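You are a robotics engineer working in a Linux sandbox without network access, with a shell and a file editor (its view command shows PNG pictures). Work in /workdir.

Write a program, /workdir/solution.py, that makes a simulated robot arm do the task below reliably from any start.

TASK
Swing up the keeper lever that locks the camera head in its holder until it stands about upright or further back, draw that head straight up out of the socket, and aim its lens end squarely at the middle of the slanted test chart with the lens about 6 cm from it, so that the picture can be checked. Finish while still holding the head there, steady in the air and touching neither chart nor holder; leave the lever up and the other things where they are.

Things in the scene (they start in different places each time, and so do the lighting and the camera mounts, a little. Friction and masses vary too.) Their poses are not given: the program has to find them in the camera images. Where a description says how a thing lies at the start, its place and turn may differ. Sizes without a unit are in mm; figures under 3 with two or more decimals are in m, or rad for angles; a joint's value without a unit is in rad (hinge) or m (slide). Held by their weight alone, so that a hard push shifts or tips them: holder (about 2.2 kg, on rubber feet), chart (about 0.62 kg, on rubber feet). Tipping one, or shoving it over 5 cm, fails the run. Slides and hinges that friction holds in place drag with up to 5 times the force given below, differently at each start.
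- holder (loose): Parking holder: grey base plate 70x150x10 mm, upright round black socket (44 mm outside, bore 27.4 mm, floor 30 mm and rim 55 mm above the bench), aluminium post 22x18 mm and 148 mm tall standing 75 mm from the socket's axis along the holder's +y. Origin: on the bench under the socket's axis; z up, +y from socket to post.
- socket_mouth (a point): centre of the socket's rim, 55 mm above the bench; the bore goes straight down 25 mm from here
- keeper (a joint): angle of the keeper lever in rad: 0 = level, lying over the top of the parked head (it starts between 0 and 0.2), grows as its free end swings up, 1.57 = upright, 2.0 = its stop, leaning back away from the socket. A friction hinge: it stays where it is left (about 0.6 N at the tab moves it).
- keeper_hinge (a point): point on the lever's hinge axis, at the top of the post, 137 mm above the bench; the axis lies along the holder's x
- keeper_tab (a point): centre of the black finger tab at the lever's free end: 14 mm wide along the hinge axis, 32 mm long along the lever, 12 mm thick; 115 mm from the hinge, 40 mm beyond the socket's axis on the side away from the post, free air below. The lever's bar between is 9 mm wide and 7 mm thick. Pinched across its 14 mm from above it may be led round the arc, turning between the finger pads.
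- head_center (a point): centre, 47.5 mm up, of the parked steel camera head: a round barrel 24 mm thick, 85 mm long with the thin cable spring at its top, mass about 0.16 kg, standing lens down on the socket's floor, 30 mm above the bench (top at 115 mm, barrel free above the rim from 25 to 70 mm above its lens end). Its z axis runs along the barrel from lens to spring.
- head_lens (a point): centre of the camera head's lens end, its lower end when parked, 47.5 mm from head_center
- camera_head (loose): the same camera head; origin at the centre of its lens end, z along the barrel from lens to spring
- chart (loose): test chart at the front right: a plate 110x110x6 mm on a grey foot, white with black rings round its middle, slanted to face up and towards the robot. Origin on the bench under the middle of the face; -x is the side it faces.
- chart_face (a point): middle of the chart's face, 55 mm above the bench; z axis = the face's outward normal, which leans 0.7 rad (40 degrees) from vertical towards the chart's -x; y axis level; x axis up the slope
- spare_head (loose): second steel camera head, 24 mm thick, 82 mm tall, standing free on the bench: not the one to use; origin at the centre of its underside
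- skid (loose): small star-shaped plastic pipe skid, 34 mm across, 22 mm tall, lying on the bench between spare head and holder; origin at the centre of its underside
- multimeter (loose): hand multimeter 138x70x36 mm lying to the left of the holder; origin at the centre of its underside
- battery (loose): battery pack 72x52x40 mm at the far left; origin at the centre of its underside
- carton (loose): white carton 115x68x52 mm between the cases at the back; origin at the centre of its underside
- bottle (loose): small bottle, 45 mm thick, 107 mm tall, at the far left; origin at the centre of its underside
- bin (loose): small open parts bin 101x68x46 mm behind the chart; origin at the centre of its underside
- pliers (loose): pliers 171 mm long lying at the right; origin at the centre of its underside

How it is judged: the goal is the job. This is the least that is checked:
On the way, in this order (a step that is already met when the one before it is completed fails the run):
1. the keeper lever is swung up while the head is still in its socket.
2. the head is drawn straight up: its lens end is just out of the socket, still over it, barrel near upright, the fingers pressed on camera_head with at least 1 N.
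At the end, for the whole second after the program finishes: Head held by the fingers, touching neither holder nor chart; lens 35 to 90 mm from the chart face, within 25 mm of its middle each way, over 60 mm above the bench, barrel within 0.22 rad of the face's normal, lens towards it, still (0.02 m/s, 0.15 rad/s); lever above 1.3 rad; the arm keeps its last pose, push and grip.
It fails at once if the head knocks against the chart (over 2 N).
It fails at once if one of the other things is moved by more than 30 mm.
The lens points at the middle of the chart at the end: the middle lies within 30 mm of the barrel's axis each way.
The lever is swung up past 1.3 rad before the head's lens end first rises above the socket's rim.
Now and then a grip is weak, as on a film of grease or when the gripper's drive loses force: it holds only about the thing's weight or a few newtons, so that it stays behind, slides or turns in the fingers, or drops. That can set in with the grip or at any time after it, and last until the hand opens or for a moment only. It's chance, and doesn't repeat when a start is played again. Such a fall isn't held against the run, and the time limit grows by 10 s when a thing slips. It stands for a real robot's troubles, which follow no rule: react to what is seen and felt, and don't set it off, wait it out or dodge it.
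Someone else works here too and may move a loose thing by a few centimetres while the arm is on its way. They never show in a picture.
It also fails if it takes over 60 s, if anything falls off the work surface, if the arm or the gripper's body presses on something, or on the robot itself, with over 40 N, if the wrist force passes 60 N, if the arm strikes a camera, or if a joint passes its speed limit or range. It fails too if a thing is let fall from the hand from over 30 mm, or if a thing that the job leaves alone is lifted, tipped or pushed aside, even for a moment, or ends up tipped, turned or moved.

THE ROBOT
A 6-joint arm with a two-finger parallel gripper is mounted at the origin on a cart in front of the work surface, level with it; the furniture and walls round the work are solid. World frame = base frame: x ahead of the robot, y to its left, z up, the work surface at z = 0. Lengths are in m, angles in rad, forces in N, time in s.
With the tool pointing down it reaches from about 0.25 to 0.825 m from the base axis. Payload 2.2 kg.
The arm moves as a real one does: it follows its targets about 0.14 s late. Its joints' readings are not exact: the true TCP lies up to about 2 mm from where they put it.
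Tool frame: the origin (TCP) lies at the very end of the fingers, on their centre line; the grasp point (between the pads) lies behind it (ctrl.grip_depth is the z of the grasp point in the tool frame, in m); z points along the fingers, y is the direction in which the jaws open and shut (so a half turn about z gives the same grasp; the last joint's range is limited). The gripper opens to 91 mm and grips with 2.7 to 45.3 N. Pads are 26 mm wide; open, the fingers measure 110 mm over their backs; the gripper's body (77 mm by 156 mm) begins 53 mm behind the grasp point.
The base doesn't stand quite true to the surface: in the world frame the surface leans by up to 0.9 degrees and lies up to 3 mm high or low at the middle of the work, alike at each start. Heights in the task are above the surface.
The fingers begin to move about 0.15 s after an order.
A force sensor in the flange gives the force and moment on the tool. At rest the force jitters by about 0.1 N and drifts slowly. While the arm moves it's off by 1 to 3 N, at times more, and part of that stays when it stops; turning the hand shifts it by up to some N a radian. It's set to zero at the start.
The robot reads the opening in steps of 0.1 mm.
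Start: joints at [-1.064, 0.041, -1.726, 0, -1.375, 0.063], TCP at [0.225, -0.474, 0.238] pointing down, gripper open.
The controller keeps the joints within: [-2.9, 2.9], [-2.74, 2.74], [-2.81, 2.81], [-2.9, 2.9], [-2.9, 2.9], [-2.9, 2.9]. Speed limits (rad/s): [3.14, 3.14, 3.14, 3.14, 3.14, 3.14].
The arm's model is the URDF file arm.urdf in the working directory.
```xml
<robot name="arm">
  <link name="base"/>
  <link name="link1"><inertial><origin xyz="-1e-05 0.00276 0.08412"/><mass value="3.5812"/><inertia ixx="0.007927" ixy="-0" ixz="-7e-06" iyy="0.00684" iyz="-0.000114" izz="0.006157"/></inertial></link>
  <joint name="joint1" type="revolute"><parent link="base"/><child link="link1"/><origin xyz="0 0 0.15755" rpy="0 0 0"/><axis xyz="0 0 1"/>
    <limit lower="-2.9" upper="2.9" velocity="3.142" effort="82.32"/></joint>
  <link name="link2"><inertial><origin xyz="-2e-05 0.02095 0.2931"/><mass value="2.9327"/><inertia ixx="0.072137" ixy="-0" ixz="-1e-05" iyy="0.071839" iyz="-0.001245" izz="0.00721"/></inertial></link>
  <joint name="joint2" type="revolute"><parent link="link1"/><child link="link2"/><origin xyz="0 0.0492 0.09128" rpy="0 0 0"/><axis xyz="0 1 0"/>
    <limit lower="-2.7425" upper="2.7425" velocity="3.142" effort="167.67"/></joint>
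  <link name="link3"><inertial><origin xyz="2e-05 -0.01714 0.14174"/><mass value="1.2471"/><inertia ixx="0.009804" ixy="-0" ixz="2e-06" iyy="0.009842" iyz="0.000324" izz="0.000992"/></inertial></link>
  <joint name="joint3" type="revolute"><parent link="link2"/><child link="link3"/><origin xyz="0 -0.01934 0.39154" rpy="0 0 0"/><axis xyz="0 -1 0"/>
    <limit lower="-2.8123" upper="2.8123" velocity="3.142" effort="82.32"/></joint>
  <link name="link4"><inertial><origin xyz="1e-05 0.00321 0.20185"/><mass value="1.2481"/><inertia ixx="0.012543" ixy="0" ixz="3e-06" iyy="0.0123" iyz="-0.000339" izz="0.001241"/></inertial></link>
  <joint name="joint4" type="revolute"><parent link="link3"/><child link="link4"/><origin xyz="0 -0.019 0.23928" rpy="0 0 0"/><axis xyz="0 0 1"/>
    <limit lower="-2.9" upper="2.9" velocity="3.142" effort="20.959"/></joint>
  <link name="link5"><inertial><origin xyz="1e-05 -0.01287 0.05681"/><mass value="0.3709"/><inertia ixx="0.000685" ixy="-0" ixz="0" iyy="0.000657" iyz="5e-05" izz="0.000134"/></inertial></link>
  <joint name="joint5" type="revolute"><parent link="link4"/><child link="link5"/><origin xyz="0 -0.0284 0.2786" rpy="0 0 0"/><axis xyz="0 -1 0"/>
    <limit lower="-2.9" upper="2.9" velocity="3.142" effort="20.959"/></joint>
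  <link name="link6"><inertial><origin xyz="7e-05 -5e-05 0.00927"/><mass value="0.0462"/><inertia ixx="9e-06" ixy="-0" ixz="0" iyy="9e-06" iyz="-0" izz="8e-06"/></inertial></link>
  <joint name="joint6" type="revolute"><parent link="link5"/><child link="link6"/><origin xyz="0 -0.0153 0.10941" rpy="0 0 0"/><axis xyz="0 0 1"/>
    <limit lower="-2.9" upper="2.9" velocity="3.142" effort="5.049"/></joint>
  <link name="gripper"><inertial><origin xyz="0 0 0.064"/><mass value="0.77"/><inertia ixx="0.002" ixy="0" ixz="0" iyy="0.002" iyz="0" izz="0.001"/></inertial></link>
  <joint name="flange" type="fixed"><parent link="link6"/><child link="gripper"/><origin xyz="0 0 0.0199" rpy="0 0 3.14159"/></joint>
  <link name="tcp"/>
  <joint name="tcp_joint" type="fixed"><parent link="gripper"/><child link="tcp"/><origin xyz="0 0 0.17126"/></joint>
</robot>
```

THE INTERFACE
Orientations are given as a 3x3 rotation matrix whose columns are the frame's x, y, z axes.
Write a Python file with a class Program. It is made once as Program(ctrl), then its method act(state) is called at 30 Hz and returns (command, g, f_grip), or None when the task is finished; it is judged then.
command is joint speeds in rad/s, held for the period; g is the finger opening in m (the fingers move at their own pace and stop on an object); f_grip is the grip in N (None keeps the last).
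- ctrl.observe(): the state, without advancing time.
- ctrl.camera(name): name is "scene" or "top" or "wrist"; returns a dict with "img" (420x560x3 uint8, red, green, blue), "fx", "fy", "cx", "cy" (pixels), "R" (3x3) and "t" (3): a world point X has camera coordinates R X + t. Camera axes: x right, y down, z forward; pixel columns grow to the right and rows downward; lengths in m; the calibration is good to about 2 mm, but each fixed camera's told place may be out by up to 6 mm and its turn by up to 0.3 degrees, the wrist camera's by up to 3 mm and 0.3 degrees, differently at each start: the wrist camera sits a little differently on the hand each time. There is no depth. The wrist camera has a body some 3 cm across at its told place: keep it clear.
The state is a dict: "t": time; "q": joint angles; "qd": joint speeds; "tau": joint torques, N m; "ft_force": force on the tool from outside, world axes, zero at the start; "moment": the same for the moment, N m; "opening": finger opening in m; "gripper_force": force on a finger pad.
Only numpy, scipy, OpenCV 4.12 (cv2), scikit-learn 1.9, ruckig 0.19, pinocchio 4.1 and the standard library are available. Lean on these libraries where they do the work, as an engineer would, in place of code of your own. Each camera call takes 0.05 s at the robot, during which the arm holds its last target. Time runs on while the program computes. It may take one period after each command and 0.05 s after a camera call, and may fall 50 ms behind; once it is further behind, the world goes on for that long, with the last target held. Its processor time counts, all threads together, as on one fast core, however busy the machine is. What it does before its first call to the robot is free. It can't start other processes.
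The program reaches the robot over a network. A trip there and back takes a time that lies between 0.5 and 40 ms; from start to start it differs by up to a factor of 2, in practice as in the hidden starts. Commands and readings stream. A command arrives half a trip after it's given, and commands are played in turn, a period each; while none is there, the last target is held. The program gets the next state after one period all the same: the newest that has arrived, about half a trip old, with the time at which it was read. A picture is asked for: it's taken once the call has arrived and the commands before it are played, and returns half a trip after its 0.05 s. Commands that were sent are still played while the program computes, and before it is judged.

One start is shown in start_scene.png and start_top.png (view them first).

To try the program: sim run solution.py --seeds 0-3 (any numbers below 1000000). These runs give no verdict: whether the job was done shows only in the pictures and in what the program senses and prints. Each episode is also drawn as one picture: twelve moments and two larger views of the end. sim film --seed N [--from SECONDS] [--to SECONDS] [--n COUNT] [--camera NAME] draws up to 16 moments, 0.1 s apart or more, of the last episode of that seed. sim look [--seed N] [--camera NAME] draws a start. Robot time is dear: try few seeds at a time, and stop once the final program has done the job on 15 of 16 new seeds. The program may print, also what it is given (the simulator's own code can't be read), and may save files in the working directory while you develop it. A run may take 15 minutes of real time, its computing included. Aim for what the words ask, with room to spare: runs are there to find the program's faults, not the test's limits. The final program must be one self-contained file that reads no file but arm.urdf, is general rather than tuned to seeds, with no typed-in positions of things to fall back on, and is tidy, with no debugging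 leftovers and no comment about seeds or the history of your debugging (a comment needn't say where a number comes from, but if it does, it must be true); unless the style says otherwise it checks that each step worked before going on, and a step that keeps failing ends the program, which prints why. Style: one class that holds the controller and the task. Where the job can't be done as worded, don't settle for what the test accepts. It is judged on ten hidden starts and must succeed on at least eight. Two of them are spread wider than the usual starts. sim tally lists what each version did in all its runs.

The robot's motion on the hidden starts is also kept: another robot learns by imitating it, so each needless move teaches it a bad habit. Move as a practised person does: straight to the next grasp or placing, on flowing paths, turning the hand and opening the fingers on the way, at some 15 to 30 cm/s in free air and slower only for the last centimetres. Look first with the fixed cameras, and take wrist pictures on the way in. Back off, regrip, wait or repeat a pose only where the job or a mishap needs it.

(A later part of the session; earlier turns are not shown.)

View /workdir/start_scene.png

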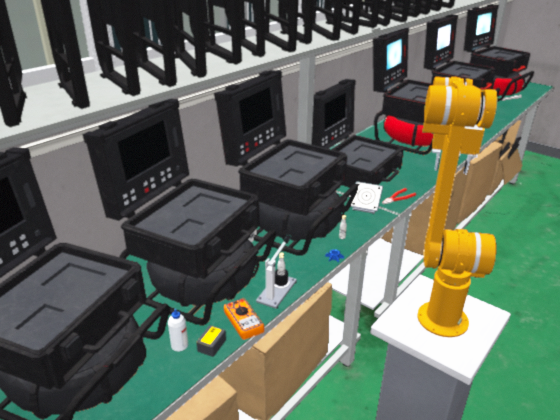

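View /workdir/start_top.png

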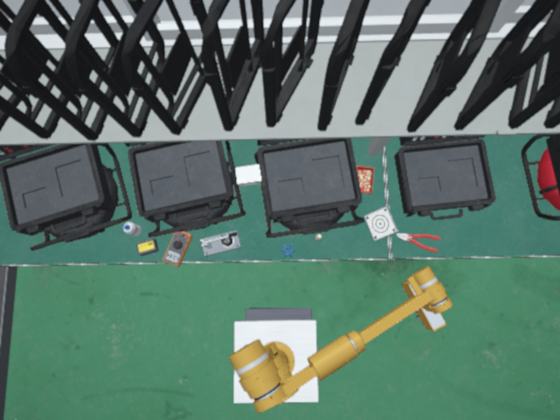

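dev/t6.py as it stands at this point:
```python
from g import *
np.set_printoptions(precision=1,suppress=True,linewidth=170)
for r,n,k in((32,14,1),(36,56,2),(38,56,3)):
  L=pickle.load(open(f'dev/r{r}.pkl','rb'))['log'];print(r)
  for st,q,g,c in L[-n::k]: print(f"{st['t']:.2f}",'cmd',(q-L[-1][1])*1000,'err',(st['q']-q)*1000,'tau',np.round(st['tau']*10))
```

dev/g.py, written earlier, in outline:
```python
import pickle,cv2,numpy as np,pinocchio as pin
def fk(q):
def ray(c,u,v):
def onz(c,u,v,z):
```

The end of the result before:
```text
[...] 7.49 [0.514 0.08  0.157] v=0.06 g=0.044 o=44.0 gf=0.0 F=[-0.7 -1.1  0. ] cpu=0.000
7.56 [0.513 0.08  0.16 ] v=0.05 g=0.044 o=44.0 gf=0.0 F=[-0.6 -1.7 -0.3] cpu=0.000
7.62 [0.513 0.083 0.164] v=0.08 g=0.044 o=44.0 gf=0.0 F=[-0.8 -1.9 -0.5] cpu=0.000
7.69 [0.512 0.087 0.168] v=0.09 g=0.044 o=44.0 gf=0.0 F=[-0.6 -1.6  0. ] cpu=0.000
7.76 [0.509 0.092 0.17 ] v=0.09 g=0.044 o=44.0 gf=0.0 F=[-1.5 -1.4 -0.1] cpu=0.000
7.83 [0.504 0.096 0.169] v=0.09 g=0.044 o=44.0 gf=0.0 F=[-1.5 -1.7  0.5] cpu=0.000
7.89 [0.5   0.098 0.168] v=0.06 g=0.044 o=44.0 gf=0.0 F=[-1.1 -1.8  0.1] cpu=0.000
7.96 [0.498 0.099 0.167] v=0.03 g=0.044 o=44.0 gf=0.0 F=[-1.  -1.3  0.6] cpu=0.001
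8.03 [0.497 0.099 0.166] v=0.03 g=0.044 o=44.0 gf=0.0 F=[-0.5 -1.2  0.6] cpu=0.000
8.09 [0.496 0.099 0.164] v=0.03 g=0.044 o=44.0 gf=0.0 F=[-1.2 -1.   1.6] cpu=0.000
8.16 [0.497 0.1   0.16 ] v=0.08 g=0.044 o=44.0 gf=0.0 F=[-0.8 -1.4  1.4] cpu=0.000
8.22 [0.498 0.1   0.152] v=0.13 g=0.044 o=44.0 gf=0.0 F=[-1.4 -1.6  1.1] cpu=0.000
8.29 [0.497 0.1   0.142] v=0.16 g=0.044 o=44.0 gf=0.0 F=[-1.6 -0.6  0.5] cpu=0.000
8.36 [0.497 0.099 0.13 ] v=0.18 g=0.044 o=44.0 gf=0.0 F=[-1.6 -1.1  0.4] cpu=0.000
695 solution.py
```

```bash
cd /workdir; sed -i 's/for r,n,k in(.*):/for r,n,k in((42,54,1),):/' dev/t6.py; python3 dev/t6.py
```

```text
42
13.00 cmd [ 0.5 -5.6 -8.3  0.3 -0.3  0.1] err [ -2.6 -21.9 -22.3   0.4   2.8  -1.6] tau [-18. -83. 209. -25.  16.   3.]
13.03 cmd [ 0.9 -2.8 -5.1  0.6 -0.9  0. ] err [ -3.1 -19.8 -20.5  -0.3   3.5  -0.8] tau [ -8. -85. 205. -25.  14.   3.]
13.07 cmd [ 1.2 -0.9 -2.9  0.7 -1.4 -0. ] err [ -3.4 -17.1 -17.7  -0.7   4.   -0.3] tau [  1. -89. 200. -25.  11.   3.]
13.10 cmd [ 1.4  0.2 -1.6  0.8 -1.7 -0.1] err [ -3.5 -14.  -14.1  -0.8   4.3  -0.1] tau [ 10. -95. 196. -25.   8.   3.]
13.13 cmd [ 1.4  0.7 -1.   0.9 -1.8 -0.1] err [ -3.6 -10.7 -10.4  -0.9   4.4   0.1] tau [  17. -102.  191.  -24.    4.    3.]
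13.17 cmd [ 1.5  0.9 -0.8  0.9 -1.8 -0.1] err [-3.6 -7.7 -6.9 -0.9  4.5  0.1] tau [  23. -108.  188.  -24.    1.    3.]
13.20 cmd [ 1.5  0.9 -0.8  0.9 -1.8 -0.1] err [-3.6 -5.2 -4.  -0.9  4.5  0.1] tau [  28. -111.  186.  -23.   -2.    3.]
13.23 cmd [ 1.5  0.9 -0.8  0.9 -1.8 -0.1] err [-3.6 -3.4 -1.9 -0.9  4.5  0.1] tau [  34. -111.  187.  -23.   -5.    3.]
13.27 cmd [ 1.5  0.9 -0.8  0.9 -1.8 -0.1] err [-3.6 -2.2 -0.6 -0.9  4.4  0.1] tau [  39. -108.  189.  -22.   -8.    3.]
13.30 cmd [ 1.5  0.9 -0.8  0.9 -1.8 -0.1] err [-3.6 -1.5  0.2 -0.9  4.4  0.1] tau [  44. -103.  191.  -21.  -11.    3.]
13.33 cmd [ 1.5  0.9 -0.8  0.9 -1.8 -0.1] err [-3.6 -1.1  0.6 -0.9  4.4  0.1] tau [ 41. -99. 194. -21. -13.   3.]
13.37 cmd [ 1.5  0.9 -0.8  0.9 -1.8 -0.1] err [-3.3 -0.9  0.7 -0.9  4.4  0.1] tau [ 37. -96. 195. -20. -16.   3.]
13.40 cmd [ 1.5  0.9 -0.8  0.9 -1.8 -0.1] err [-2.9 -0.9  0.8 -0.9  3.8  0.1] tau [ 35. -93. 196. -20. -13.   3.]
13.43 cmd [ 1.5  0.9 -0.8  0.9 -1.8 -0.1] err [-2.5 -0.9  0.8 -0.9  2.9  0.1] tau [ 37. -93. 196. -20. -12.   3.]
13.47 cmd [ 1.5  0.9 -0.8  0.9 -1.8 -0.1] err [-2.1 -0.9  0.8 -0.9  2.4  0.1] tau [ 36. -93. 196. -19. -13.   3.]
13.50 cmd [ 1.5  0.9 -0.8  0.9 -1.8 -0.1] err [-1.8 -0.9  0.8 -0.9  2.1  0.1] tau [ 36. -93. 197. -19. -13.   3.]
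13.53 cmd [ 0. -0. -0.  0. -0. -0.] err [-0.  0.  0. -0.  0.  0.] tau [ 36. -93. 197. -19. -13.   3.]
13.62 cmd [0. 0. 0. 0. 0. 0.] err [ 0.6  0.  -0.   0.  -0.6  0. ] tau [ 34. -93. 198. -18. -13.   3.]
13.65 cmd [0. 0. 0. 0. 0. 0.] err [ 0.8 -0.   0.   0.  -0.6 -0. ] tau [  31. -102.  202.  -18.  -12.    3.]
13.68 cmd [0. 0. 0. 0. 0. 0.] err [ 0.7  0.   0.   0.  -0.6 -0. ] tau [  27. -107.  204.  -18.  -11.    3.]
13.72 cmd [0. 0. 0. 0. 0. 0.] err [ 0.7  0.   0.   0.  -0.6 -0. ] tau [  26. -110.  206.  -19.  -10.    3.]
13.75 cmd [0. 0. 0. 0. 0. 0.] err [ 0.7  0.  -0.  -0.  -0.6 -0. ] tau [  25. -112.  208.  -20.   -9.    3.]
13.78 cmd [0. 0. 0. 0. 0. 0.] err [ 0.7 -0.  -0.   0.  -0.6 -0. ] tau [  25. -114.  210.  -20.   -8.    3.]
13.82 cmd [0. 0. 0. 0. 0. 0.] err [ 0.7  0.   0.   0.  -0.6 -0. ] tau [  24. -116.  211.  -20.   -8.    3.]
13.85 cmd [0. 0. 0. 0. 0. 0.] err [ 0.7 -0.   0.   0.  -0.6 -0. ] tau [  23. -118.  209.  -20.   -7.    3.]
13.88 cmd [0. 0. 0. 0. 0. 0.] err [ 0.7  0.   0.4  0.  -0.6  0. ] tau [  23. -119.  201.  -20.   -7.    3.]
13.92 cmd [0. 0. 0. 0. 0. 0.] err [ 0.7 -0.   0.9  0.  -0.6  0. ] tau [  22. -121.  195.  -20.   -7.    3.]
13.95 cmd [0. 0. 0. 0. 0. 0.] err [ 0.7 -0.   1.3 -0.  -0.6  0. ] tau [  20. -123.  194.  -20.   -6.    3.]
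13.98 cmd [0. 0. 0. 0. 0. 0.] err [ 0.7  0.   1.5  0.  -0.6 -0. ] tau [  20. -125.  194.  -20.   -6.    3.]
14.02 cmd [0. 0. 0. 0. 0. 0.] err [ 0.7 -0.   1.6  0.  -0.6  0. ] tau [  19. -127.  196.  -20.   -5.    3.]
14.05 cmd [0. 0. 0. 0. 0. 0.] err [ 0.7 -0.   1.6  0.  -0.6 -0. ] tau [  17. -129.  196.  -20.   -5.    3.]
14.08 cmd [0. 0. 0. 0. 0. 0.] err [ 0.7  0.   1.6  0.  -0.6 -0. ] tau [  16. -131.  196.  -21.   -5.    3.]
14.12 cmd [0. 0. 0. 0. 0. 0.] err [ 0.7  0.   1.6  0.  -0.6 -0. ] tau [  15. -133.  196.  -21.   -4.    3.]
14.15 cmd [0. 0. 0. 0. 0. 0.] err [ 0.7 -0.   1.6  0.  -0.6  0. ] tau [  14. -135.  196.  -20.   -4.    3.]
14.18 cmd [0. 0. 0. 0. 0. 0.] err [ 0.7  0.   1.6  0.  -0.6 -0. ] tau [  13. -137.  196.  -21.   -4.    3.]
14.22 cmd [0. 0. 0. 0. 0. 0.] err [ 0.7 -0.   1.6  0.  -0.6 -0. ] tau [  11. -139.  196.  -21.   -4.    3.]
14.25 cmd [0. 0. 0. 0. 0. 0.] err [ 0.7  0.   1.6  0.  -0.6  0. ] tau [  10. -141.  196.  -21.   -3.    3.]
14.28 cmd [0. 0. 0. 0. 0. 0.] err [ 0.7 -0.   1.6  0.  -0.6  0. ] tau [   9. -143.  196.  -21.   -3.    3.]
14.32 cmd [0. 0. 0. 0. 0. 0.] err [ 0.7  0.   1.6  0.  -0.6  0. ] tau [   8. -145.  196.  -21.   -3.    3.]
14.35 cmd [0. 0. 0. 0. 0. 0.] err [ 0.7  0.   1.6  0.  -0.6 -0. ] tau [   7. -147.  196.  -21.   -2.    3.]
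14.38 cmd [0. 0. 0. 0. 0. 0.] err [ 0.7 -0.   1.6  0.  -0.6 -0. ] tau [   6. -149.  196.  -21.   -2.    3.]
14.42 cmd [0. 0. 0. 0. 0. 0.] err [ 0.8 -0.   1.6  0.  -0.6 -0. ] tau [   5. -151.  196.  -21.   -1.    3.]
14.45 cmd [0. 0. 0. 0. 0. 0.] err [ 0.7  0.   1.6  0.  -0.6  0. ] tau [   3. -153.  196.  -21.   -1.    3.]
14.48 cmd [0. 0. 0. 0. 0. 0.] err [ 0.7 -0.   1.6  0.  -0.6 -0. ] tau [   2. -155.  196.  -21.   -1.    3.]
14.52 cmd [0. 0. 0. 0. 0. 0.] err [ 0.7 -0.   1.6 -0.  -0.6 -0. ] tau [   1. -157.  196.  -21.   -0.    3.]
14.55 cmd [0. 0. 0. 0. 0. 0.] err [ 0.7  0.   1.6  0.  -0.6 -0. ] tau [  -0. -159.  196.  -21.    0.    3.]
14.58 cmd [0. 0. 0. 0. 0. 0.] err [ 0.7 -0.   1.6  0.  -0.6 -0. ] tau [  -1. -161.  196.  -22.    0.    3.]
14.62 cmd [0. 0. 0. 0. 0. 0.] err [ 0.7  0.   1.6  0.  -0.6 -0. ] tau [  -2. -163.  196.  -22.    1.    3.]
14.65 cmd [0. 0. 0. 0. 0. 0.] err [ 0.7 -0.   1.6  0.  -0.6 -0. ] tau [  -4. -165.  196.  -21.    1.    3.]
14.68 cmd [0. 0. 0. 0. 0. 0.] err [ 0.7 -0.   1.6  0.  -0.6 -0. ] tau [  -5. -167.  196.  -22.    1.    3.]
14.72 cmd [0. 0. 0. 0. 0. 0.] err [ 0.7 -0.   1.6  0.  -0.6  0. ] tau [  -6. -169.  196.  -22.    2.    3.]
14.75 cmd [0. 0. 0. 0. 0. 0.] err [ 0.7 -0.   1.6 -0.  -0.6 -0. ] tau [  -7. -171.  196.  -22.    1.    3.]
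14.78 cmd [0. 0. 0. 0. 0. 0.] err [ 0.7  0.   1.6  0.  -0.6 -0. ] tau [  -8. -173.  196.  -22.    2.    3.]
14.82 cmd [0. 0. 0. 0. 0. 0.] err [ 0.7 -0.   1.6  0.  -0.6  0. ] tau [  -9. -175.  196.  -22.    3.    3.]
```

```bash
cd /workdir; cat > dev/t8.py <<'E'
from g import *
np.set_printoptions(precision=2,suppress=True,linewidth=170)
for r in (24,25,26,27,36,38,42,43):
  L=pickle.load(open(f'dev/r{r}.pkl','rb'))['log'];print(r,L[1][0]['t'],(L[1][0]['q']-L[0][0]['q'])*1000,L[0][0]['q'].round(5).tolist(),L[1][0]['tau']-L[0][0]['tau'])
E
python3 dev/t8.py
```

```text
24 0.7417 [ 0.    0.    0.01 -0.   -0.   -0.  ] [-1.06441, 0.04162, -1.72706, 0.00013, -1.37459, 0.0626] [ 0.01 -3.02 -0.01 -0.   -0.03  0.01]
25 0.65 [ 0.    0.01  0.   -0.01 -0.   -0.  ] [-1.06441, 0.04163, -1.72706, 0.00013, -1.37459, 0.0626] [-0.02 -3.06 -0.03  0.01  0.   -0.  ]
26 0.7167 [-0.    0.01  0.   -0.   -0.   -0.  ] [-1.06441, 0.04162, -1.72706, 0.00013, -1.3746, 0.0626] [ 0.03 -3.07 -0.03  0.    0.01 -0.01]
27 0.6667 [ 0.   -0.   -0.01 -0.    0.01  0.  ] [-1.06441, 0.04163, -1.72706, 0.00013, -1.3746, 0.0626] [-0.   -3.06 -0.01 -0.01  0.01  0.01]
36 0.7167 [ 0.    0.    0.01 -0.   -0.01 -0.  ] [-1.06441, 0.04162, -1.72706, 0.00013, -1.37459, 0.0626] [ 0.03 -3.05 -0.03  0.04 -0.01 -0.01]
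38 0.65 [-0.    0.01  0.01 -0.   -0.   -0.  ] [-1.06441, 0.04163, -1.72706, 0.00013, -1.37459, 0.0626] [-0.04 -3.06  0.    0.01 -0.    0.  ]
42 0.7917 [-0.01  0.01 -0.    0.    0.   -0.  ] [-1.0644, 0.04163, -1.72705, 0.00013, -1.3746, 0.06261] [-0.   -3.03  0.    0.01 -0.01  0.01]
43 0.725 [ 0.   -0.    0.01 -0.   -0.   -0.  ] [-1.06441, 0.04163, -1.72706, 0.00013, -1.37459, 0.0626] [ 0.   -3.03 -0.   -0.04  0.01 -0.01]
```

```bash
cd /workdir && cat -n solution.py
```

```text
     1	"""Swing up the keeper lever, draw the camera head out of its socket and aim it at the test chart.
     2	
     3	Things are found by fitting the outlines of simple solid models to the pictures. The hand's motion
     4	is a sum of overlapping jerk-limited moves, so that corners and corrections blend into one path.
     5	"""
     6	import cv2
     7	import numpy as np
     8	import pinocchio as pin
     9	import ruckig
    10	from scipy.ndimage import map_coordinates
    11	
    12	X, Y, Z = np.eye(3)
    13	DT = 1 / 30
    14	ATTEMPTS = 8
    15	
    16	HINGE = np.array([0, 0.075, 0.137])  # in the holder's frame
    17	FACE = np.array([0, 0, 0.055])       # in the chart's frame
    18	SOCKET_FLOOR, SOCKET_DEPTH = 0.030, 0.025
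    19	TAB_WIDTH, BARREL_WIDTH = 0.014, 0.024
    20	TAB_RADIUS, LEVER_UP = 0.113, 1.72   # where the lever is pinched, and how far it is swung
    21	TAB_DEPTH, GRIP_DEPTH = 0.012, 0.015  # how far the finger ends reach past the gripped point of tab and head
    22	LENS = 0.055                         # from the gripped point of the head to its lens
    23	LENS_DISTANCE = 0.06
    24	CARRY_HEIGHT, CARRY_LANE = 0.195, 0.45  # z and x of a way over the loose things and in front of the cases
    25	JAWS_OPEN = 0.044
    26	TAB_GRIP, WEAK_GRIP, HEAD_GRIP, FULL_GRIP = 12.0, 18.0, 30.0, 45.0
    27	BUMP_FORCE, WEDGE_FORCE = 25.0, 15.0
    28	SIDE_STIFFNESS = 5000.0              # N/m, of the hand against the parked head
    29	
    30	
    31	def rot(vector):
    32	    return pin.exp3(np.asarray(vector, float))
    33	
    34	
    35	def frame(pose):
    36	    """Rotation of a pose: x, y, z, yaw, lean about x, lean about y and, for the holder, the lever's angle."""
    37	    return rot([pose[4], pose[5], 0]) @ rot(pose[3] * Z)
    38	
    39	
    40	def hand_frame(x_axis, z_axis):
    41	    return np.c_[x_axis, np.cross(z_axis, x_axis), z_axis]
    42	
    43	
    44	def tab_point(angle):
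    45	    return HINGE - TAB_RADIUS * rot(-angle * X) @ Y
    46	
    47	
    48	def grid(*half_sizes, step):
    49	    axes = [step * np.arange(-round(half / step), round(half / step) + 1) for half in half_sizes]
    50	    return np.stack(np.meshgrid(*axes), -1).reshape(-1, 3)
    51	
    52	
    53	def box(centre, size):
    54	    """Corners of a box given in mm."""
    55	    return np.add(centre, (np.indices((2, 2, 2)).reshape(3, -1).T - 0.5) * size) / 1000
    56	
    57	
    58	def drum(*rings, x=0, y=0):
    59	    """Vertices of an upright round body whose rings are (radius, height) in mm."""
    60	    angles = np.linspace(0, 2 * np.pi, 24, endpoint=False)
    61	    return np.array([(x + r * np.cos(a), y + r * np.sin(a), z) for r, z in rings for a in angles]) / 1000
    62	
    63	
    64	# Models are lists of convex parts with their tones, in the order in which they hide one another.
    65	DARK, BENCH, GREY, BRIGHT = 1, 2, 4, 6
    66	SLANT = rot(-0.7 * Y)
    67	FLIP = rot(np.pi * X)
    68	HEAD = [(drum((11.2, 0), (11.7, 56)), GREY + 1), (drum((11.7, 56), (10.2, 65), (7.1, 72)), BRIGHT),
    69	        (drum((7.1, 72), (7.1, 86)), GREY), (drum((6.8, 86), (5.8, 96)), BRIGHT)]
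    70	GROOVES = [(drum((11.7, z + above), (11.7, 56)), tone) for z in (29.5, 34.5, 39.5)
    71	           for above, tone in ((-1, DARK), (1, GREY + 1))]
    72	STAND = ([(box((0, 30, 7), (69, 149, 6)), BRIGHT)]
    73	         + [(drum((4.5, 11), x=x, y=y), GREY) for x in (-26, 26) for y in (-33, 93)]
    74	         + [(box((0, 75, 78), (22, 18, 136)), GREY), (drum((22, 12), (22, 55)), DARK),
    75	            (drum((12, 55), (12, 86), (7.3, 102)), GREY), (drum((7, 116), (6, 126)), GREY + 1)])
    76	LEVER = [(drum((11, -9), (11, -4), y=-75), DARK), (box((0, -53, 0), (9, 92, 7)), BRIGHT),
    77	         (box((0, -115, 0), (13, 32, 11)), DARK)]
    78	CHART = ([(box((0, 0, -1), (110, 110, 2)), GREY), (box((0, 0, 0), (105, 105, 0)), BRIGHT),
    79	          (drum((37.5, 0)), DARK), (drum((34.7, 0)), BRIGHT), (drum((5, 0)), DARK)]
    80	         + [(box((x, y, 0), (10, 10, 0)), DARK) for x in (-44, 44) for y in (-44, 44)])
    81	
    82	
    83	def placed(parts, R, origin):
    84	    return [(vertices @ R.T + origin, tone) for vertices, tone in parts]
    85	
    86	
    87	def holder_model(pose):
    88	    return placed(STAND + placed(LEVER, rot(-pose[6] * X), HINGE), frame(pose), pose[:3])
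    89	
    90	
    91	def chart_model(pose):
    92	    return placed(CHART, frame(pose) @ SLANT, pose[:3] + frame(pose) @ FACE)
    93	
    94	
    95	def head_model(pose):
    96	    """The head's pose is that of its gripped point."""
    97	    return placed(HEAD, frame(pose), pose[:3] - LENS * frame(pose)[:, 2])
    98	
    99	
   100	def held_model(pose):
   101	    """The head without its lens end, whose outline is lost in front of the chart."""
   102	    return placed(GROOVES + HEAD[1:], frame(pose), pose[:3] - LENS * frame(pose)[:, 2])
   103	
   104	
   105	# How far each number of a pose may lie from what is expected.
   106	SPREAD = {holder_model: np.array([0.05, 0.05, 0.003, 0.3, 0.008, 0.008, 0.07]),
   107	          chart_model: np.array([0.05, 0.05, 0.003, 0.3, 0.008, 0.008]),
   108	          head_model: np.array([0.05, 0.05, 0.002, 0.001, 0.2, 0.2]),
   109	          held_model: np.array([0.003, 0.001, 0.015, 0.001, 0.005, 0.3])}
   110	
   111	
   112	def project(view, points):
   113	    p = points @ view["R"].T + view["t"]
   114	    return p[..., :2] / np.maximum(p[..., 2:], 0.02) * (view["fx"], view["fy"]) + (view["cx"], view["cy"])
   115	
   116	
   117	def pixels(image, uv):
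   118	    """Values of a float image at a 2-D array of points; NaN outside it."""
   119	    return cv2.remap(image, uv.astype(np.float32), None, cv2.INTER_LINEAR, borderValue=np.nan)
   120	
   121	
   122	def corners(parts):
   123	    return np.vstack([vertices for vertices, _ in parts])
   124	
   125	
   126	def outline(parts, view, spacing):
   127	    """Samples the model's visible edges between light and dark.
   128	
   129	    Returns a function from the model's corners to the samples, and image normals towards the light side.
   130	    """
   131	    uv = project(view, corners(parts))
   132	    owner = np.zeros(view["white"].shape, np.uint8)
   133	    edges, first = [], 0
   134	    for number, (vertices, _) in enumerate(parts, 1):
   135	        hull = first + cv2.convexHull(uv[first:first + len(vertices)].astype(np.float32), returnPoints=False)[:, 0]
   136	        cv2.fillConvexPoly(owner, np.round(uv[hull] * 16).astype(np.int32), number, shift=4)
   137	        edges.append(np.c_[hull, np.roll(hull, -1), np.full(len(hull), number)])
   138	        first += len(vertices)
   139	    edges = np.vstack(edges)
   140	    lengths = np.linalg.norm(uv[edges[:, 1]] - uv[edges[:, 0]], axis=1).clip(1e-6)
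   141	    ends = np.cumsum(lengths)
   142	    stations = np.arange(spacing / 2, ends[-1], spacing)
   143	    edge = np.searchsorted(ends, stations)
   144	    a, b, part = edges[edge].T
   145	    share = ((ends[edge] - stations) / lengths[edge])[:, None]
   146	    at = share * uv[a] + (1 - share) * uv[b]
   147	    outward = (uv[b] - uv[a])[:, ::-1] * (1, -1) / lengths[edge, None]
   148	    inner, outer = (map_coordinates(owner, (at + d * outward)[:, ::-1].T, order=0) for d in (-1.0, 1.7))
   149	    tones = np.array([BENCH] + [tone for _, tone in parts])
   150	    contrast = tones[outer] - tones[inner]
   151	    keep = (inner == part) & (outer < inner) & (abs(contrast) >= 2) & np.isfinite(pixels(view["white"], at[None])[0])
   152	    a, b, share = a[keep], b[keep], share[keep]
   153	    return (lambda points: share * points[a] + (1 - share) * points[b]), outward[keep] * np.sign(contrast[keep, None])
   154	
   155	
   156	def search(model, poses, shifts, views, blur):
   157	    """Tries each pose at all the shifts and returns the one whose edges lie best on those of the pictures."""
   158	    images = [cv2.GaussianBlur(view["white"], (0, 0), blur) for view in views]
   159	    scores = np.zeros((len(poses), len(shifts)))
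   160	    for pose, score in zip(poses, scores):
   161	        parts = model(pose)
   162	        for view, image in zip(views, images):
   163	            samples, normals = outline(parts, view, 3 * blur)
   164	            if len(normals):
   165	                uv = project(view, samples(corners(parts)) + shifts[:, None])
   166	                rise = pixels(image, uv + blur * normals) - pixels(image, uv - blur * normals)
   167	                score += np.tanh(np.nan_to_num(rise) / 60).sum(1) / (len(normals) + 10)
   168	    best, shift = np.unravel_index(scores.argmax(), scores.shape)
   169	    return np.r_[poses[best][:3] + shifts[shift], poses[best][3:]]
   170	
   171	
   172	def match_edges(parts, view, reach):
   173	    """Looks for each of the model's edges within reach pixels of where it should be."""
   174	    samples, normals = outline(parts, view, 3)
   175	    if not len(normals):
   176	        return None
   177	    offsets = np.arange(-reach - 1, reach + 1.1, 0.5)
   178	    uv = project(view, samples(corners(parts)))
   179	    profiles = pixels(view["white"], uv[:, None] + offsets[:, None] * normals[:, None])
   180	    rise = np.nan_to_num(profiles[:, 3:] - profiles[:, :-3])
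   181	    offsets = (offsets[3:] + offsets[:-3]) / 2
   182	    peak = np.argmax(rise * np.exp(-0.5 * (offsets / reach) ** 2), axis=1)
   183	    weights = rise.clip(0) ** 2 * (abs(offsets - offsets[peak, None]) < 1.3) + 1e-9
   184	    found = uv + normals * (weights @ offsets / weights.sum(1))[:, None]
   185	    clear = rise[np.arange(len(peak)), peak] > 12
   186	    return lambda points: np.where(clear, ((project(view, samples(points)) - found) * normals).sum(1), 100.0)
   187	
   188	
   189	def refine(model, pose, prior, spread, views, reaches):
   190	    """Robust least-squares fit. Returns the pose, the share of its edges that were seen, and their number."""
   191	    misfit = np.zeros(0)
   192	    for reach in reaches:
   193	        matches = [match for view in views if (match := match_edges(model(pose), view, reach))]
   194	        if not matches:
   195	            return pose, 0.0, 0
   196	        trials = [corners(model(pose + nudge)) for nudge in [0, *np.diag(spread * 1e-3)]]
   197	        start, *nudged = (np.concatenate([match(points) for match in matches]) for points in trials)
   198	        slope = (np.array(nudged) - start) * 1e3
   199	        misfit = start
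   200	        for _ in range(5):
   201	            weighted = slope * 0.25 / (1 + (misfit / (0.35 * reach)) ** 2)
   202	            step = -np.linalg.solve(weighted @ slope.T + np.eye(len(pose)), weighted @ start + (pose - prior) / spread)
   203	            misfit = start + step @ slope
   204	        pose = pose + step * spread
   205	    seen = abs(misfit) < 1.2
   206	    return pose, seen.mean(), seen.sum()
   207	
   208	
   209	def varied(pose, index, changes):
   210	    return [pose + change * np.eye(len(pose))[index] for change in changes]
   211	
   212	
   213	class Program:
   214	    """The task is a generator that yields once per control period."""
   215	
   216	    def __init__(self, ctrl):
   217	        self.ctrl = ctrl
   218	        self.arm = pin.buildModelFromUrdf("arm.urdf")
   219	        self.data = self.arm.createData()
   220	        self.tcp = self.arm.getFrameId("tcp")
   221	        self.script = self.task()
   222	        self.opening, self.grip = JAWS_OPEN, TAB_GRIP
   223	        self.holding = None  # width of what should be between the fingers
   224	        self.poses = {}      # best known pose of each model
   225	        self.lost_at = None  # where the head left the fingers, unless that was over the socket
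   226	        self.back_off = self.chart_in_view = False
   227	
   228	    def act(self, state):
   229	        self.state = state
   230	        try:
   231	            next(self.script)
   232	        except StopIteration:
   233	            return None
   234	        return self.advance(), self.opening, self.grip
   235	
   236	    # ---- The task
   237	
   238	    def task(self):
   239	        self.q = self.state["q"].copy()
   240	        self.force_level = self.state["ft_force"].copy()
   241	        self.halt()
   242	        self.calibrate_wrist()
   243	        if not self.survey():
   244	            print("Stopped: the holder and the chart were not both found.")
   245	            return
   246	        for step in (self.raise_lever, self.show_head):
   247	            for attempt in range(ATTEMPTS):
   248	                try:
   249	                    yield from step(retry=attempt > 0)
   250	                    break
   251	                except RuntimeError as mishap:
   252	                    print(f"{self.state['t']:.1f} s, {step.__name__}: {mishap}")
   253	                    yield from self.recover()
   254	            else:
   255	                print(f"Stopped: {step.__name__} failed {ATTEMPTS} times.")
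   256	                return
   257	        distance, offset, angle = self.aim_error()
   258	        print(f"Done: lens {1000 * distance:.0f} mm from the chart, {1000 * offset:.0f} mm off its middle, "
   259	              f"{angle:.2f} rad off square" + ("." if self.chart_in_view else ", going by where it was last seen."))
   260	
   261	    def mishap(self, reason, back_off=True):
   262	        """The error that makes the current step start again."""
   263	        self.back_off = back_off
   264	        return RuntimeError(reason)
   265	
   266	    def recover(self):
   267	        self.halt()
   268	        if self.holding != BARREL_WIDTH:
   269	            self.holding, self.opening = None, JAWS_OPEN
   270	            for _ in range(round(1 / DT)):
   271	                if self.state["opening"] > JAWS_OPEN - 0.008:
   272	                    break
   273	                yield
   274	        if self.back_off:
   275	            p, R = self.goal
   276	            self.go(p - 0.07 * R[:, 2], speed=0.15)
   277	            while self.moves:
   278	                yield
   279	
   280	    def raise_lever(self, retry):
   281	        if retry:
   282	            self.read_lever()
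   283	            if self.poses[holder_model][6] > 1.55:
   284	                return
   285	        else:
   286	            # Curving in from the robot's side gives the wrist camera a view past the cases.
   287	            tab, R = self.tab_grasp()
   288	            travel = self.go(tab + (-0.09, 0, 0.09), R)
   289	            yield from self.until(travel, 0.05)
   290	            self.go(tab + 0.09 * Z)
   291	            yield from self.until(travel, 0.015)
   292	            yield from self.look_at_holder()
   293	        yield from self.grasp(self.tab_grasp, self.look_at_holder, TAB_WIDTH, TAB_GRIP, speed=0.13)
   294	        start, R = self.poses[holder_model][6], frame(self.poses[holder_model])
   295	        arc = self.follow(lambda s: R @ (tab_point(start + s * (LEVER_UP - start)) - tab_point(start)),
< truncated lines 296-441 >
... a short one, within reach, in which the head leans on a pad."""
   442	        level = self.chart_face()[1][:, 1]
   443	
   444	        def cost(twist):
   445	            R = self.aim_pose(LENS_DISTANCE, twist)[1]
   446	            return np.linalg.norm(pin.log3(R @ self.goal[1].T)) + abs(R[:, 1] @ level)
   447	
   448	        twists = sorted(np.linspace(-np.pi, np.pi, 36, endpoint=False), key=cost)
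   449	        for twist in twists:
   450	            p, R = self.aim_pose(LENS_DISTANCE, twist)
   451	            if R[2, 2] < -0.5 and np.all(abs(self.inverse(p, R, steps=20)) < self.arm.upperPositionLimit - 0.25):
   452	                return twist
   453	        raise self.mishap("the chart cannot be reached with this grip")
   454	
   455	    def aim_error(self):
   456	        """The lens's distance from the chart and from its middle line, and the barrel's angle to that line."""
   457	        (p, R), (middle, face), held = self.hand(), self.chart_face(), self.poses[held_model]
   458	        axis = R @ FLIP @ frame(held)[:, 2]
   459	        lens = face.T @ (p + R @ FLIP @ (held[:3] + GRIP_DEPTH * Z) - LENS * axis - middle)
   460	        return np.array([lens[2], np.hypot(*lens[:2]), np.arccos(min(axis @ face[:, 2], 1))])
   461	
   462	    # ---- Seeing
   463	
   464	    def picture(self, name):
   465	        """Adds the picture's whiteness, in which the green bench is dark."""
   466	        view = dict(self.ctrl.camera(name))
   467	        view["white"] = view["img"].min(2).astype(np.float32)
   468	        if name == "wrist":
   469	            R = view["R"].T @ self.camera_turn
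   470	            p = -view["R"].T @ view["t"] - R @ self.camera_told
   471	            view.update(hand=(p, R), t=-view["R"] @ (p + R @ self.camera_place), opening=self.state["opening"])
   472	        return view
   473	
   474	    def calibrate_wrist(self):
   475	        """Finds the wrist camera's true place on the hand from where it sees the two finger ends."""
   476	        view, (p, R) = self.ctrl.camera("wrist"), self.hand()
   477	        self.camera_turn, self.camera_told = view["R"] @ R, R.T @ (-view["R"].T @ view["t"] - p)
   478	        front, half = 0.013, self.state["opening"] / 2 + 0.0021
   479	        y, z = np.arange(-0.06, 0.06, 0.0002), np.arange(-0.03, 0.015, 0.0002)
   480	        uv = project(view, (front * X + y[None, :, None] * Y + z[:, None, None] * Z) @ R.T + p)
   481	        rgb = pixels(view["img"].astype(np.float32), uv)
   482	        across, green = np.gradient(rgb.min(2)[z < -0.012].mean(0)), rgb[..., 1] - rgb[..., 0]
   483	        ends = []
   484	        for side in (-1, 1):
   485	            pad_edge = y[np.argmax(side * across * (abs(side * y - half) < 0.006))]
   486	            along = np.gradient(green[:, abs(y - pad_edge - side * 0.003) < 0.0015].mean(1))
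   487	            ends.append((front, pad_edge, z[np.argmax(along)]))
   488	        place = front * X - (np.mean(ends, 0) - self.camera_told) * 2 * half / (ends[1][1] - ends[0][1])
   489	        self.camera_place = place if np.linalg.norm(place - self.camera_told) < 0.007 else self.camera_told
   490	
   491	    def without_hand(self, view):
   492	        p, R = view["hand"]
   493	        hidden = np.zeros(view["white"].shape, np.uint8)
   494	        hidden[345:] = 1
   495	        blocks = [box((0, side * (view["opening"] * 500 + 5), -31), (32, 14, 68)) for side in (-1, 1)]
   496	        if self.holding:
   497	            held = self.poses[held_model]
   498	            blocks.append((corners(head_model(held)) * (1.2, 1.2, 1.1) + GRIP_DEPTH * Z) @ FLIP)
   499	        for block in blocks:
   500	            cv2.fillConvexPoly(hidden, cv2.convexHull(project(view, block @ R.T + p).astype(np.int32)), 1)
   501	        return dict(view, white=np.where(hidden, np.float32("nan"), view["white"]))
   502	
   503	    def survey(self):
   504	        """Searches the light patches on the whole strip of bench within reach for the holder and the chart."""
   505	        views = top, self.first_scene = self.picture("top"), self.picture("scene")
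   506	        strip = grid(0.15, 0.62, 0, step=0.007) + 0.52 * X
   507	        light = cv2.blur(top["white"], (11, 11))
   508	        for model, pose, patch, yaws in ((holder_model, np.r_[np.zeros(6), 0.1], 0.04 * Y, np.arange(-1, 1, 0.14)),
   509	                                         (chart_model, np.zeros(6), FACE, np.arange(-2.2, 0.2, 0.14))):
   510	            there = pixels(light, project(top, strip + patch)[None])[0]
   511	            guess = search(model, varied(pose, 3, yaws), strip[there > np.nanmedian(there) + 20], views, 1.0)
   512	            self.poses[model], share, _ = refine(model, guess, guess, SPREAD[model], views, (3, 3, 2, 2))
   513	            if share < 0.3:
   514	                return False
   515	        self.holder_in_scene = self.poses[holder_model]
   516	        self.holder_in_scene = self.fit_scene(self.first_scene)[0]
   517	        return True
   518	
   519	    def fit_scene(self, view):
   520	        """The holder as the scene camera alone sees it: some millimetres out, but alike each time."""
   521	        pose = self.holder_in_scene
   522	        guess = search(holder_model, varied(pose, 3, (-0.15, 0, 0.15)), grid(0.06, 0.06, 0, step=0.004), [view], 1.0)
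   523	        return refine(holder_model, guess, pose, SPREAD[holder_model], [view], (3, 2, 2))
   524	
   525	    def locate(self, model, view):
   526	        """Updates a pose from a wrist picture; tells whether the thing was seen."""
   527	        pose, view = self.poses[model], self.without_hand(view)
   528	        guess = search(model, varied(pose, 3, (-0.15, 0, 0.15)), grid(0.065, 0.065, 0, step=0.005), [view], 2.5)
   529	        yield from self.pause(DT)
   530	        found, share, count = refine(model, guess, pose, SPREAD[model], [view], (8, 5, 3, 2))
   531	        seen = share > 0.42 and count > 60
   532	        if seen:
   533	            self.poses[model] = found
   534	        return seen
   535	
   536	    def look_at_holder(self):
   537	        """If the cases block the wrist camera, the scene camera tells whether the holder has been moved."""
   538	        before = self.poses[holder_model]
   539	        seen = yield from self.locate(holder_model, self.picture("wrist"))
   540	        if seen and np.linalg.norm((self.poses[holder_model] - before)[:2]) < 0.012:
   541	            return
   542	        yield from self.pause(DT)
   543	        now, share, _ = self.fit_scene(self.picture("scene"))
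   544	        if not seen and share < 0.45:
   545	            raise self.mishap("the holder is not to be seen")
   546	        shift = now - self.holder_in_scene
   547	        if share > 0.6 and np.linalg.norm(shift[:2]) > 0.008:
   548	            self.holder_in_scene = now
   549	            if not seen:
   550	                self.poses[holder_model][[0, 1, 3]] += shift[[0, 1, 3]]
   551	
   552	    def read_lever(self):
   553	        view, pose = self.picture("scene"), self.holder_in_scene
   554	        angles = varied(pose, 6, np.arange(0, 2.01, 0.05) - pose[6])
   555	        guess = search(holder_model, angles, grid(0.045, 0.045, 0, step=0.003), [view], 1.0)
   556	        found = refine(holder_model, guess, guess, SPREAD[holder_model], [view], (2, 2))[0]
   557	        pose[6] = self.poses[holder_model][6] = found[6]
   558	
   559	    def find_fallen(self, spot, wrist):
   560	        """Looks for the head only where something light has appeared, which rules out the spare one."""
   561	        views = wrist, scene = self.without_hand(wrist), self.picture("scene")
   562	        shifts = grid(0.12, 0.3, 0, step=0.004)
   563	        appeared = cv2.blur(scene["white"] - self.first_scene["white"], (3, 3))
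   564	        shifts = shifts[pixels(appeared, project(scene, spot + shifts + 0.015 * Z)[None])[0] > 30]
   565	        if not len(shifts):
   566	            return False
   567	        lying = [np.r_[spot + BARREL_WIDTH / 2 * Z, 0, np.pi / 2 * np.cos(a), np.pi / 2 * np.sin(a)]
   568	                 for a in np.linspace(0, 2 * np.pi, 32, endpoint=False)]
   569	        guess = search(head_model, lying + [np.r_[spot + LENS * Z, 0, 0, 0]], shifts, views, 1.5)
   570	        self.poses[head_model], share, _ = refine(head_model, guess, guess, SPREAD[head_model], [wrist], (5, 3, 2))
   571	        return share > 0.45
   572	
   573	    def look_ahead(self):
   574	        """Updates the chart and the head's place in the fingers; tells whether the head has slid."""
   575	        view = self.picture("wrist")
   576	        self.chart_in_view = yield from self.locate(chart_model, view)
   577	        yield from self.pause(DT)
   578	        before = self.poses[held_model]
   579	        self.locate_held(view)
   580	        change = self.poses[held_model] - before
   581	        slid = np.linalg.norm(change[:3]) > 0.007 or abs(change[5]) > 0.1
   582	        if slid:
   583	            self.grip = FULL_GRIP
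   584	        return slid
   585	
   586	    def locate_held(self, view):
   587	        """Fits the head in the frame of the grip, in which it may have slid, or turned about the jaws' axis."""
   588	        p, R = view["hand"]
   589	        view = dict(view, R=view["R"] @ R @ FLIP, t=view["R"] @ (p - GRIP_DEPTH * R[:, 2]) + view["t"],
   590	                    white=view["white"].copy())
   591	        view["white"][366:] = np.nan
   592	        held = self.poses[held_model]
   593	
   594	        def fit(guess):
   595	            return refine(held_model, guess, held, SPREAD[held_model], [view], (3, 2, 2))
   596	
   597	        fits = [fit(held)]
   598	        if fits[0][1] < 0.85:
   599	            shifts = (grid(0.005, 0, 0.018, step=0.0012) - 0.012 * Z) @ frame(held).T
   600	            guess = search(held_model, varied(held, 5, np.arange(-0.6, 0.61, 0.075)), shifts, [view], 1.3)
   601	            fits += [fit(near) for near in varied(guess, 5, (-0.07, 0, 0.07))]
   602	        found, share, count = max(fits, key=lambda result: result[2])
   603	        if share > 0.55 and count > 50:
   604	            self.poses[held_model] = found
   605	
   606	    # ---- Moving
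   607	
   608	    def forward(self, q):
   609	        pin.framesForwardKinematics(self.arm, self.data, q)
   610	        return self.data.oMf[self.tcp].translation.copy(), self.data.oMf[self.tcp].rotation.copy()
   611	
   612	    def hand(self):
   613	        return self.forward(self.state["q"])
   614	
   615	    def inverse(self, p, R, steps):
   616	        q = self.q.copy()
   617	        for _ in range(steps):
   618	            at, turned = self.forward(q)
   619	            J = pin.computeFrameJacobian(self.arm, self.data, q, self.tcp, pin.LOCAL_WORLD_ALIGNED)
   620	            dq = np.linalg.solve(J.T @ J + 1e-5 * np.eye(6), J.T @ np.r_[p - at, pin.log3(R @ turned.T)])
   621	            q += dq / max(1, abs(dq).max() / 0.25)
   622	        return q
   623	
   624	    def halt(self):
   625	        """Drops all moves and stays where the hand now is."""
   626	        self.moves = []
   627	        self.origin = self.goal = self.hand()
   628	        self.commanded = self.goal[0]
   629	
   630	    def follow(self, path, turn, length, speed, accel):
   631	        """Starts a move on top of those under way; path(s) is its displacement as s runs from 0 to 1."""
   632	        request, timing = ruckig.InputParameter(1), ruckig.Trajectory(1)
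   633	        request.current_position, request.target_position = [0], [length]
   634	        request.max_velocity, request.max_acceleration, request.max_jerk = [speed], [accel], [6 * accel]
   635	        ruckig.Ruckig(1).calculate(request, timing)
   636	        move = dict(path=path, turn=turn, length=length, timing=timing, t=0.0, left=length)
   637	        self.moves.append(move)
   638	        self.goal = self.goal[0] + path(1), rot(turn) @ self.goal[1]
   639	        return move
   640	
   641	    def go(self, p, R=None, speed=0.3, accel=0.7, bow=0.0):
   642	        """Starts a move from the present goal to a new one, bowed aside by the given vector halfway."""
   643	        shift = p - self.goal[0]
   644	        turn = np.zeros(3) if R is None else pin.log3(R @ self.goal[1].T)
   645	        length = max(np.linalg.norm(shift), 0.2 * np.linalg.norm(turn), 1e-4)
   646	        return self.follow(lambda s: s * shift + 4 * s * (1 - s) * bow, turn, length, speed, accel)
   647	
   648	    def advance(self):
   649	        """Advances all moves by one period and returns the joint speeds."""
   650	        p, R = self.origin
   651	        for move in self.moves:
   652	            move["t"] += DT
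   653	            move["left"] = move["length"] - move["timing"].at_time(min(move["t"], move["timing"].duration))[0][0]
   654	            s = 1 - move["left"] / move["length"]
   655	            p, R = p + move["path"](s), rot(s * move["turn"]) @ R
   656	        if all(move["t"] >= move["timing"].duration for move in self.moves):
   657	            self.moves, self.origin = [], self.goal
   658	        self.commanded = p
   659	        limit = self.arm.upperPositionLimit - 0.05
   660	        dq = self.inverse(p, R, steps=2).clip(-limit, limit) - self.q
   661	        dq /= max(1, abs(dq).max() / (2.2 * DT))
   662	        self.q += dq
   663	        return dq / DT
   664	
   665	    def watch(self):
   666	        """Raises if the hand hits something or loses what it holds; squeezes harder if the grip fades."""
   667	        if self.holding == BARREL_WIDTH and self.state["gripper_force"] < WEAK_GRIP:
   668	            self.grip = FULL_GRIP
   669	        push = self.state["ft_force"] - self.force_level
   670	        self.force_level += push * DT
   671	        if np.linalg.norm(push) > BUMP_FORCE:
   672	            raise self.mishap("the hand ran into something")
   673	        if self.holding and self.state["opening"] < self.holding - 0.003:
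   674	            p = self.hand()[0]
   675	            if self.holding == BARREL_WIDTH and np.linalg.norm((p - self.parked_grasp()[0])[:2]) > 0.015:
   676	                self.lost_at = p
   677	            self.holding = None
   678	            raise self.mishap("it slipped from the fingers", back_off=False)
   679	
   680	    def until(self, move, left=0.0):
   681	        while move["left"] > left + 1e-6:
   682	            yield
   683	            self.watch()
   684	
   685	    def pause(self, seconds):
   686	        for _ in range(round(seconds / DT)):
   687	            yield
   688	            self.watch()
   689	
   690	    def settle(self):
   691	        """Comes to rest. A joint that sticks just short of its target is left there, or it would jump later."""
   692	        while self.moves:
   693	            yield from self.pause(DT)
   694	        yield from self.pause(0.3)
   695	        self.halt()
```

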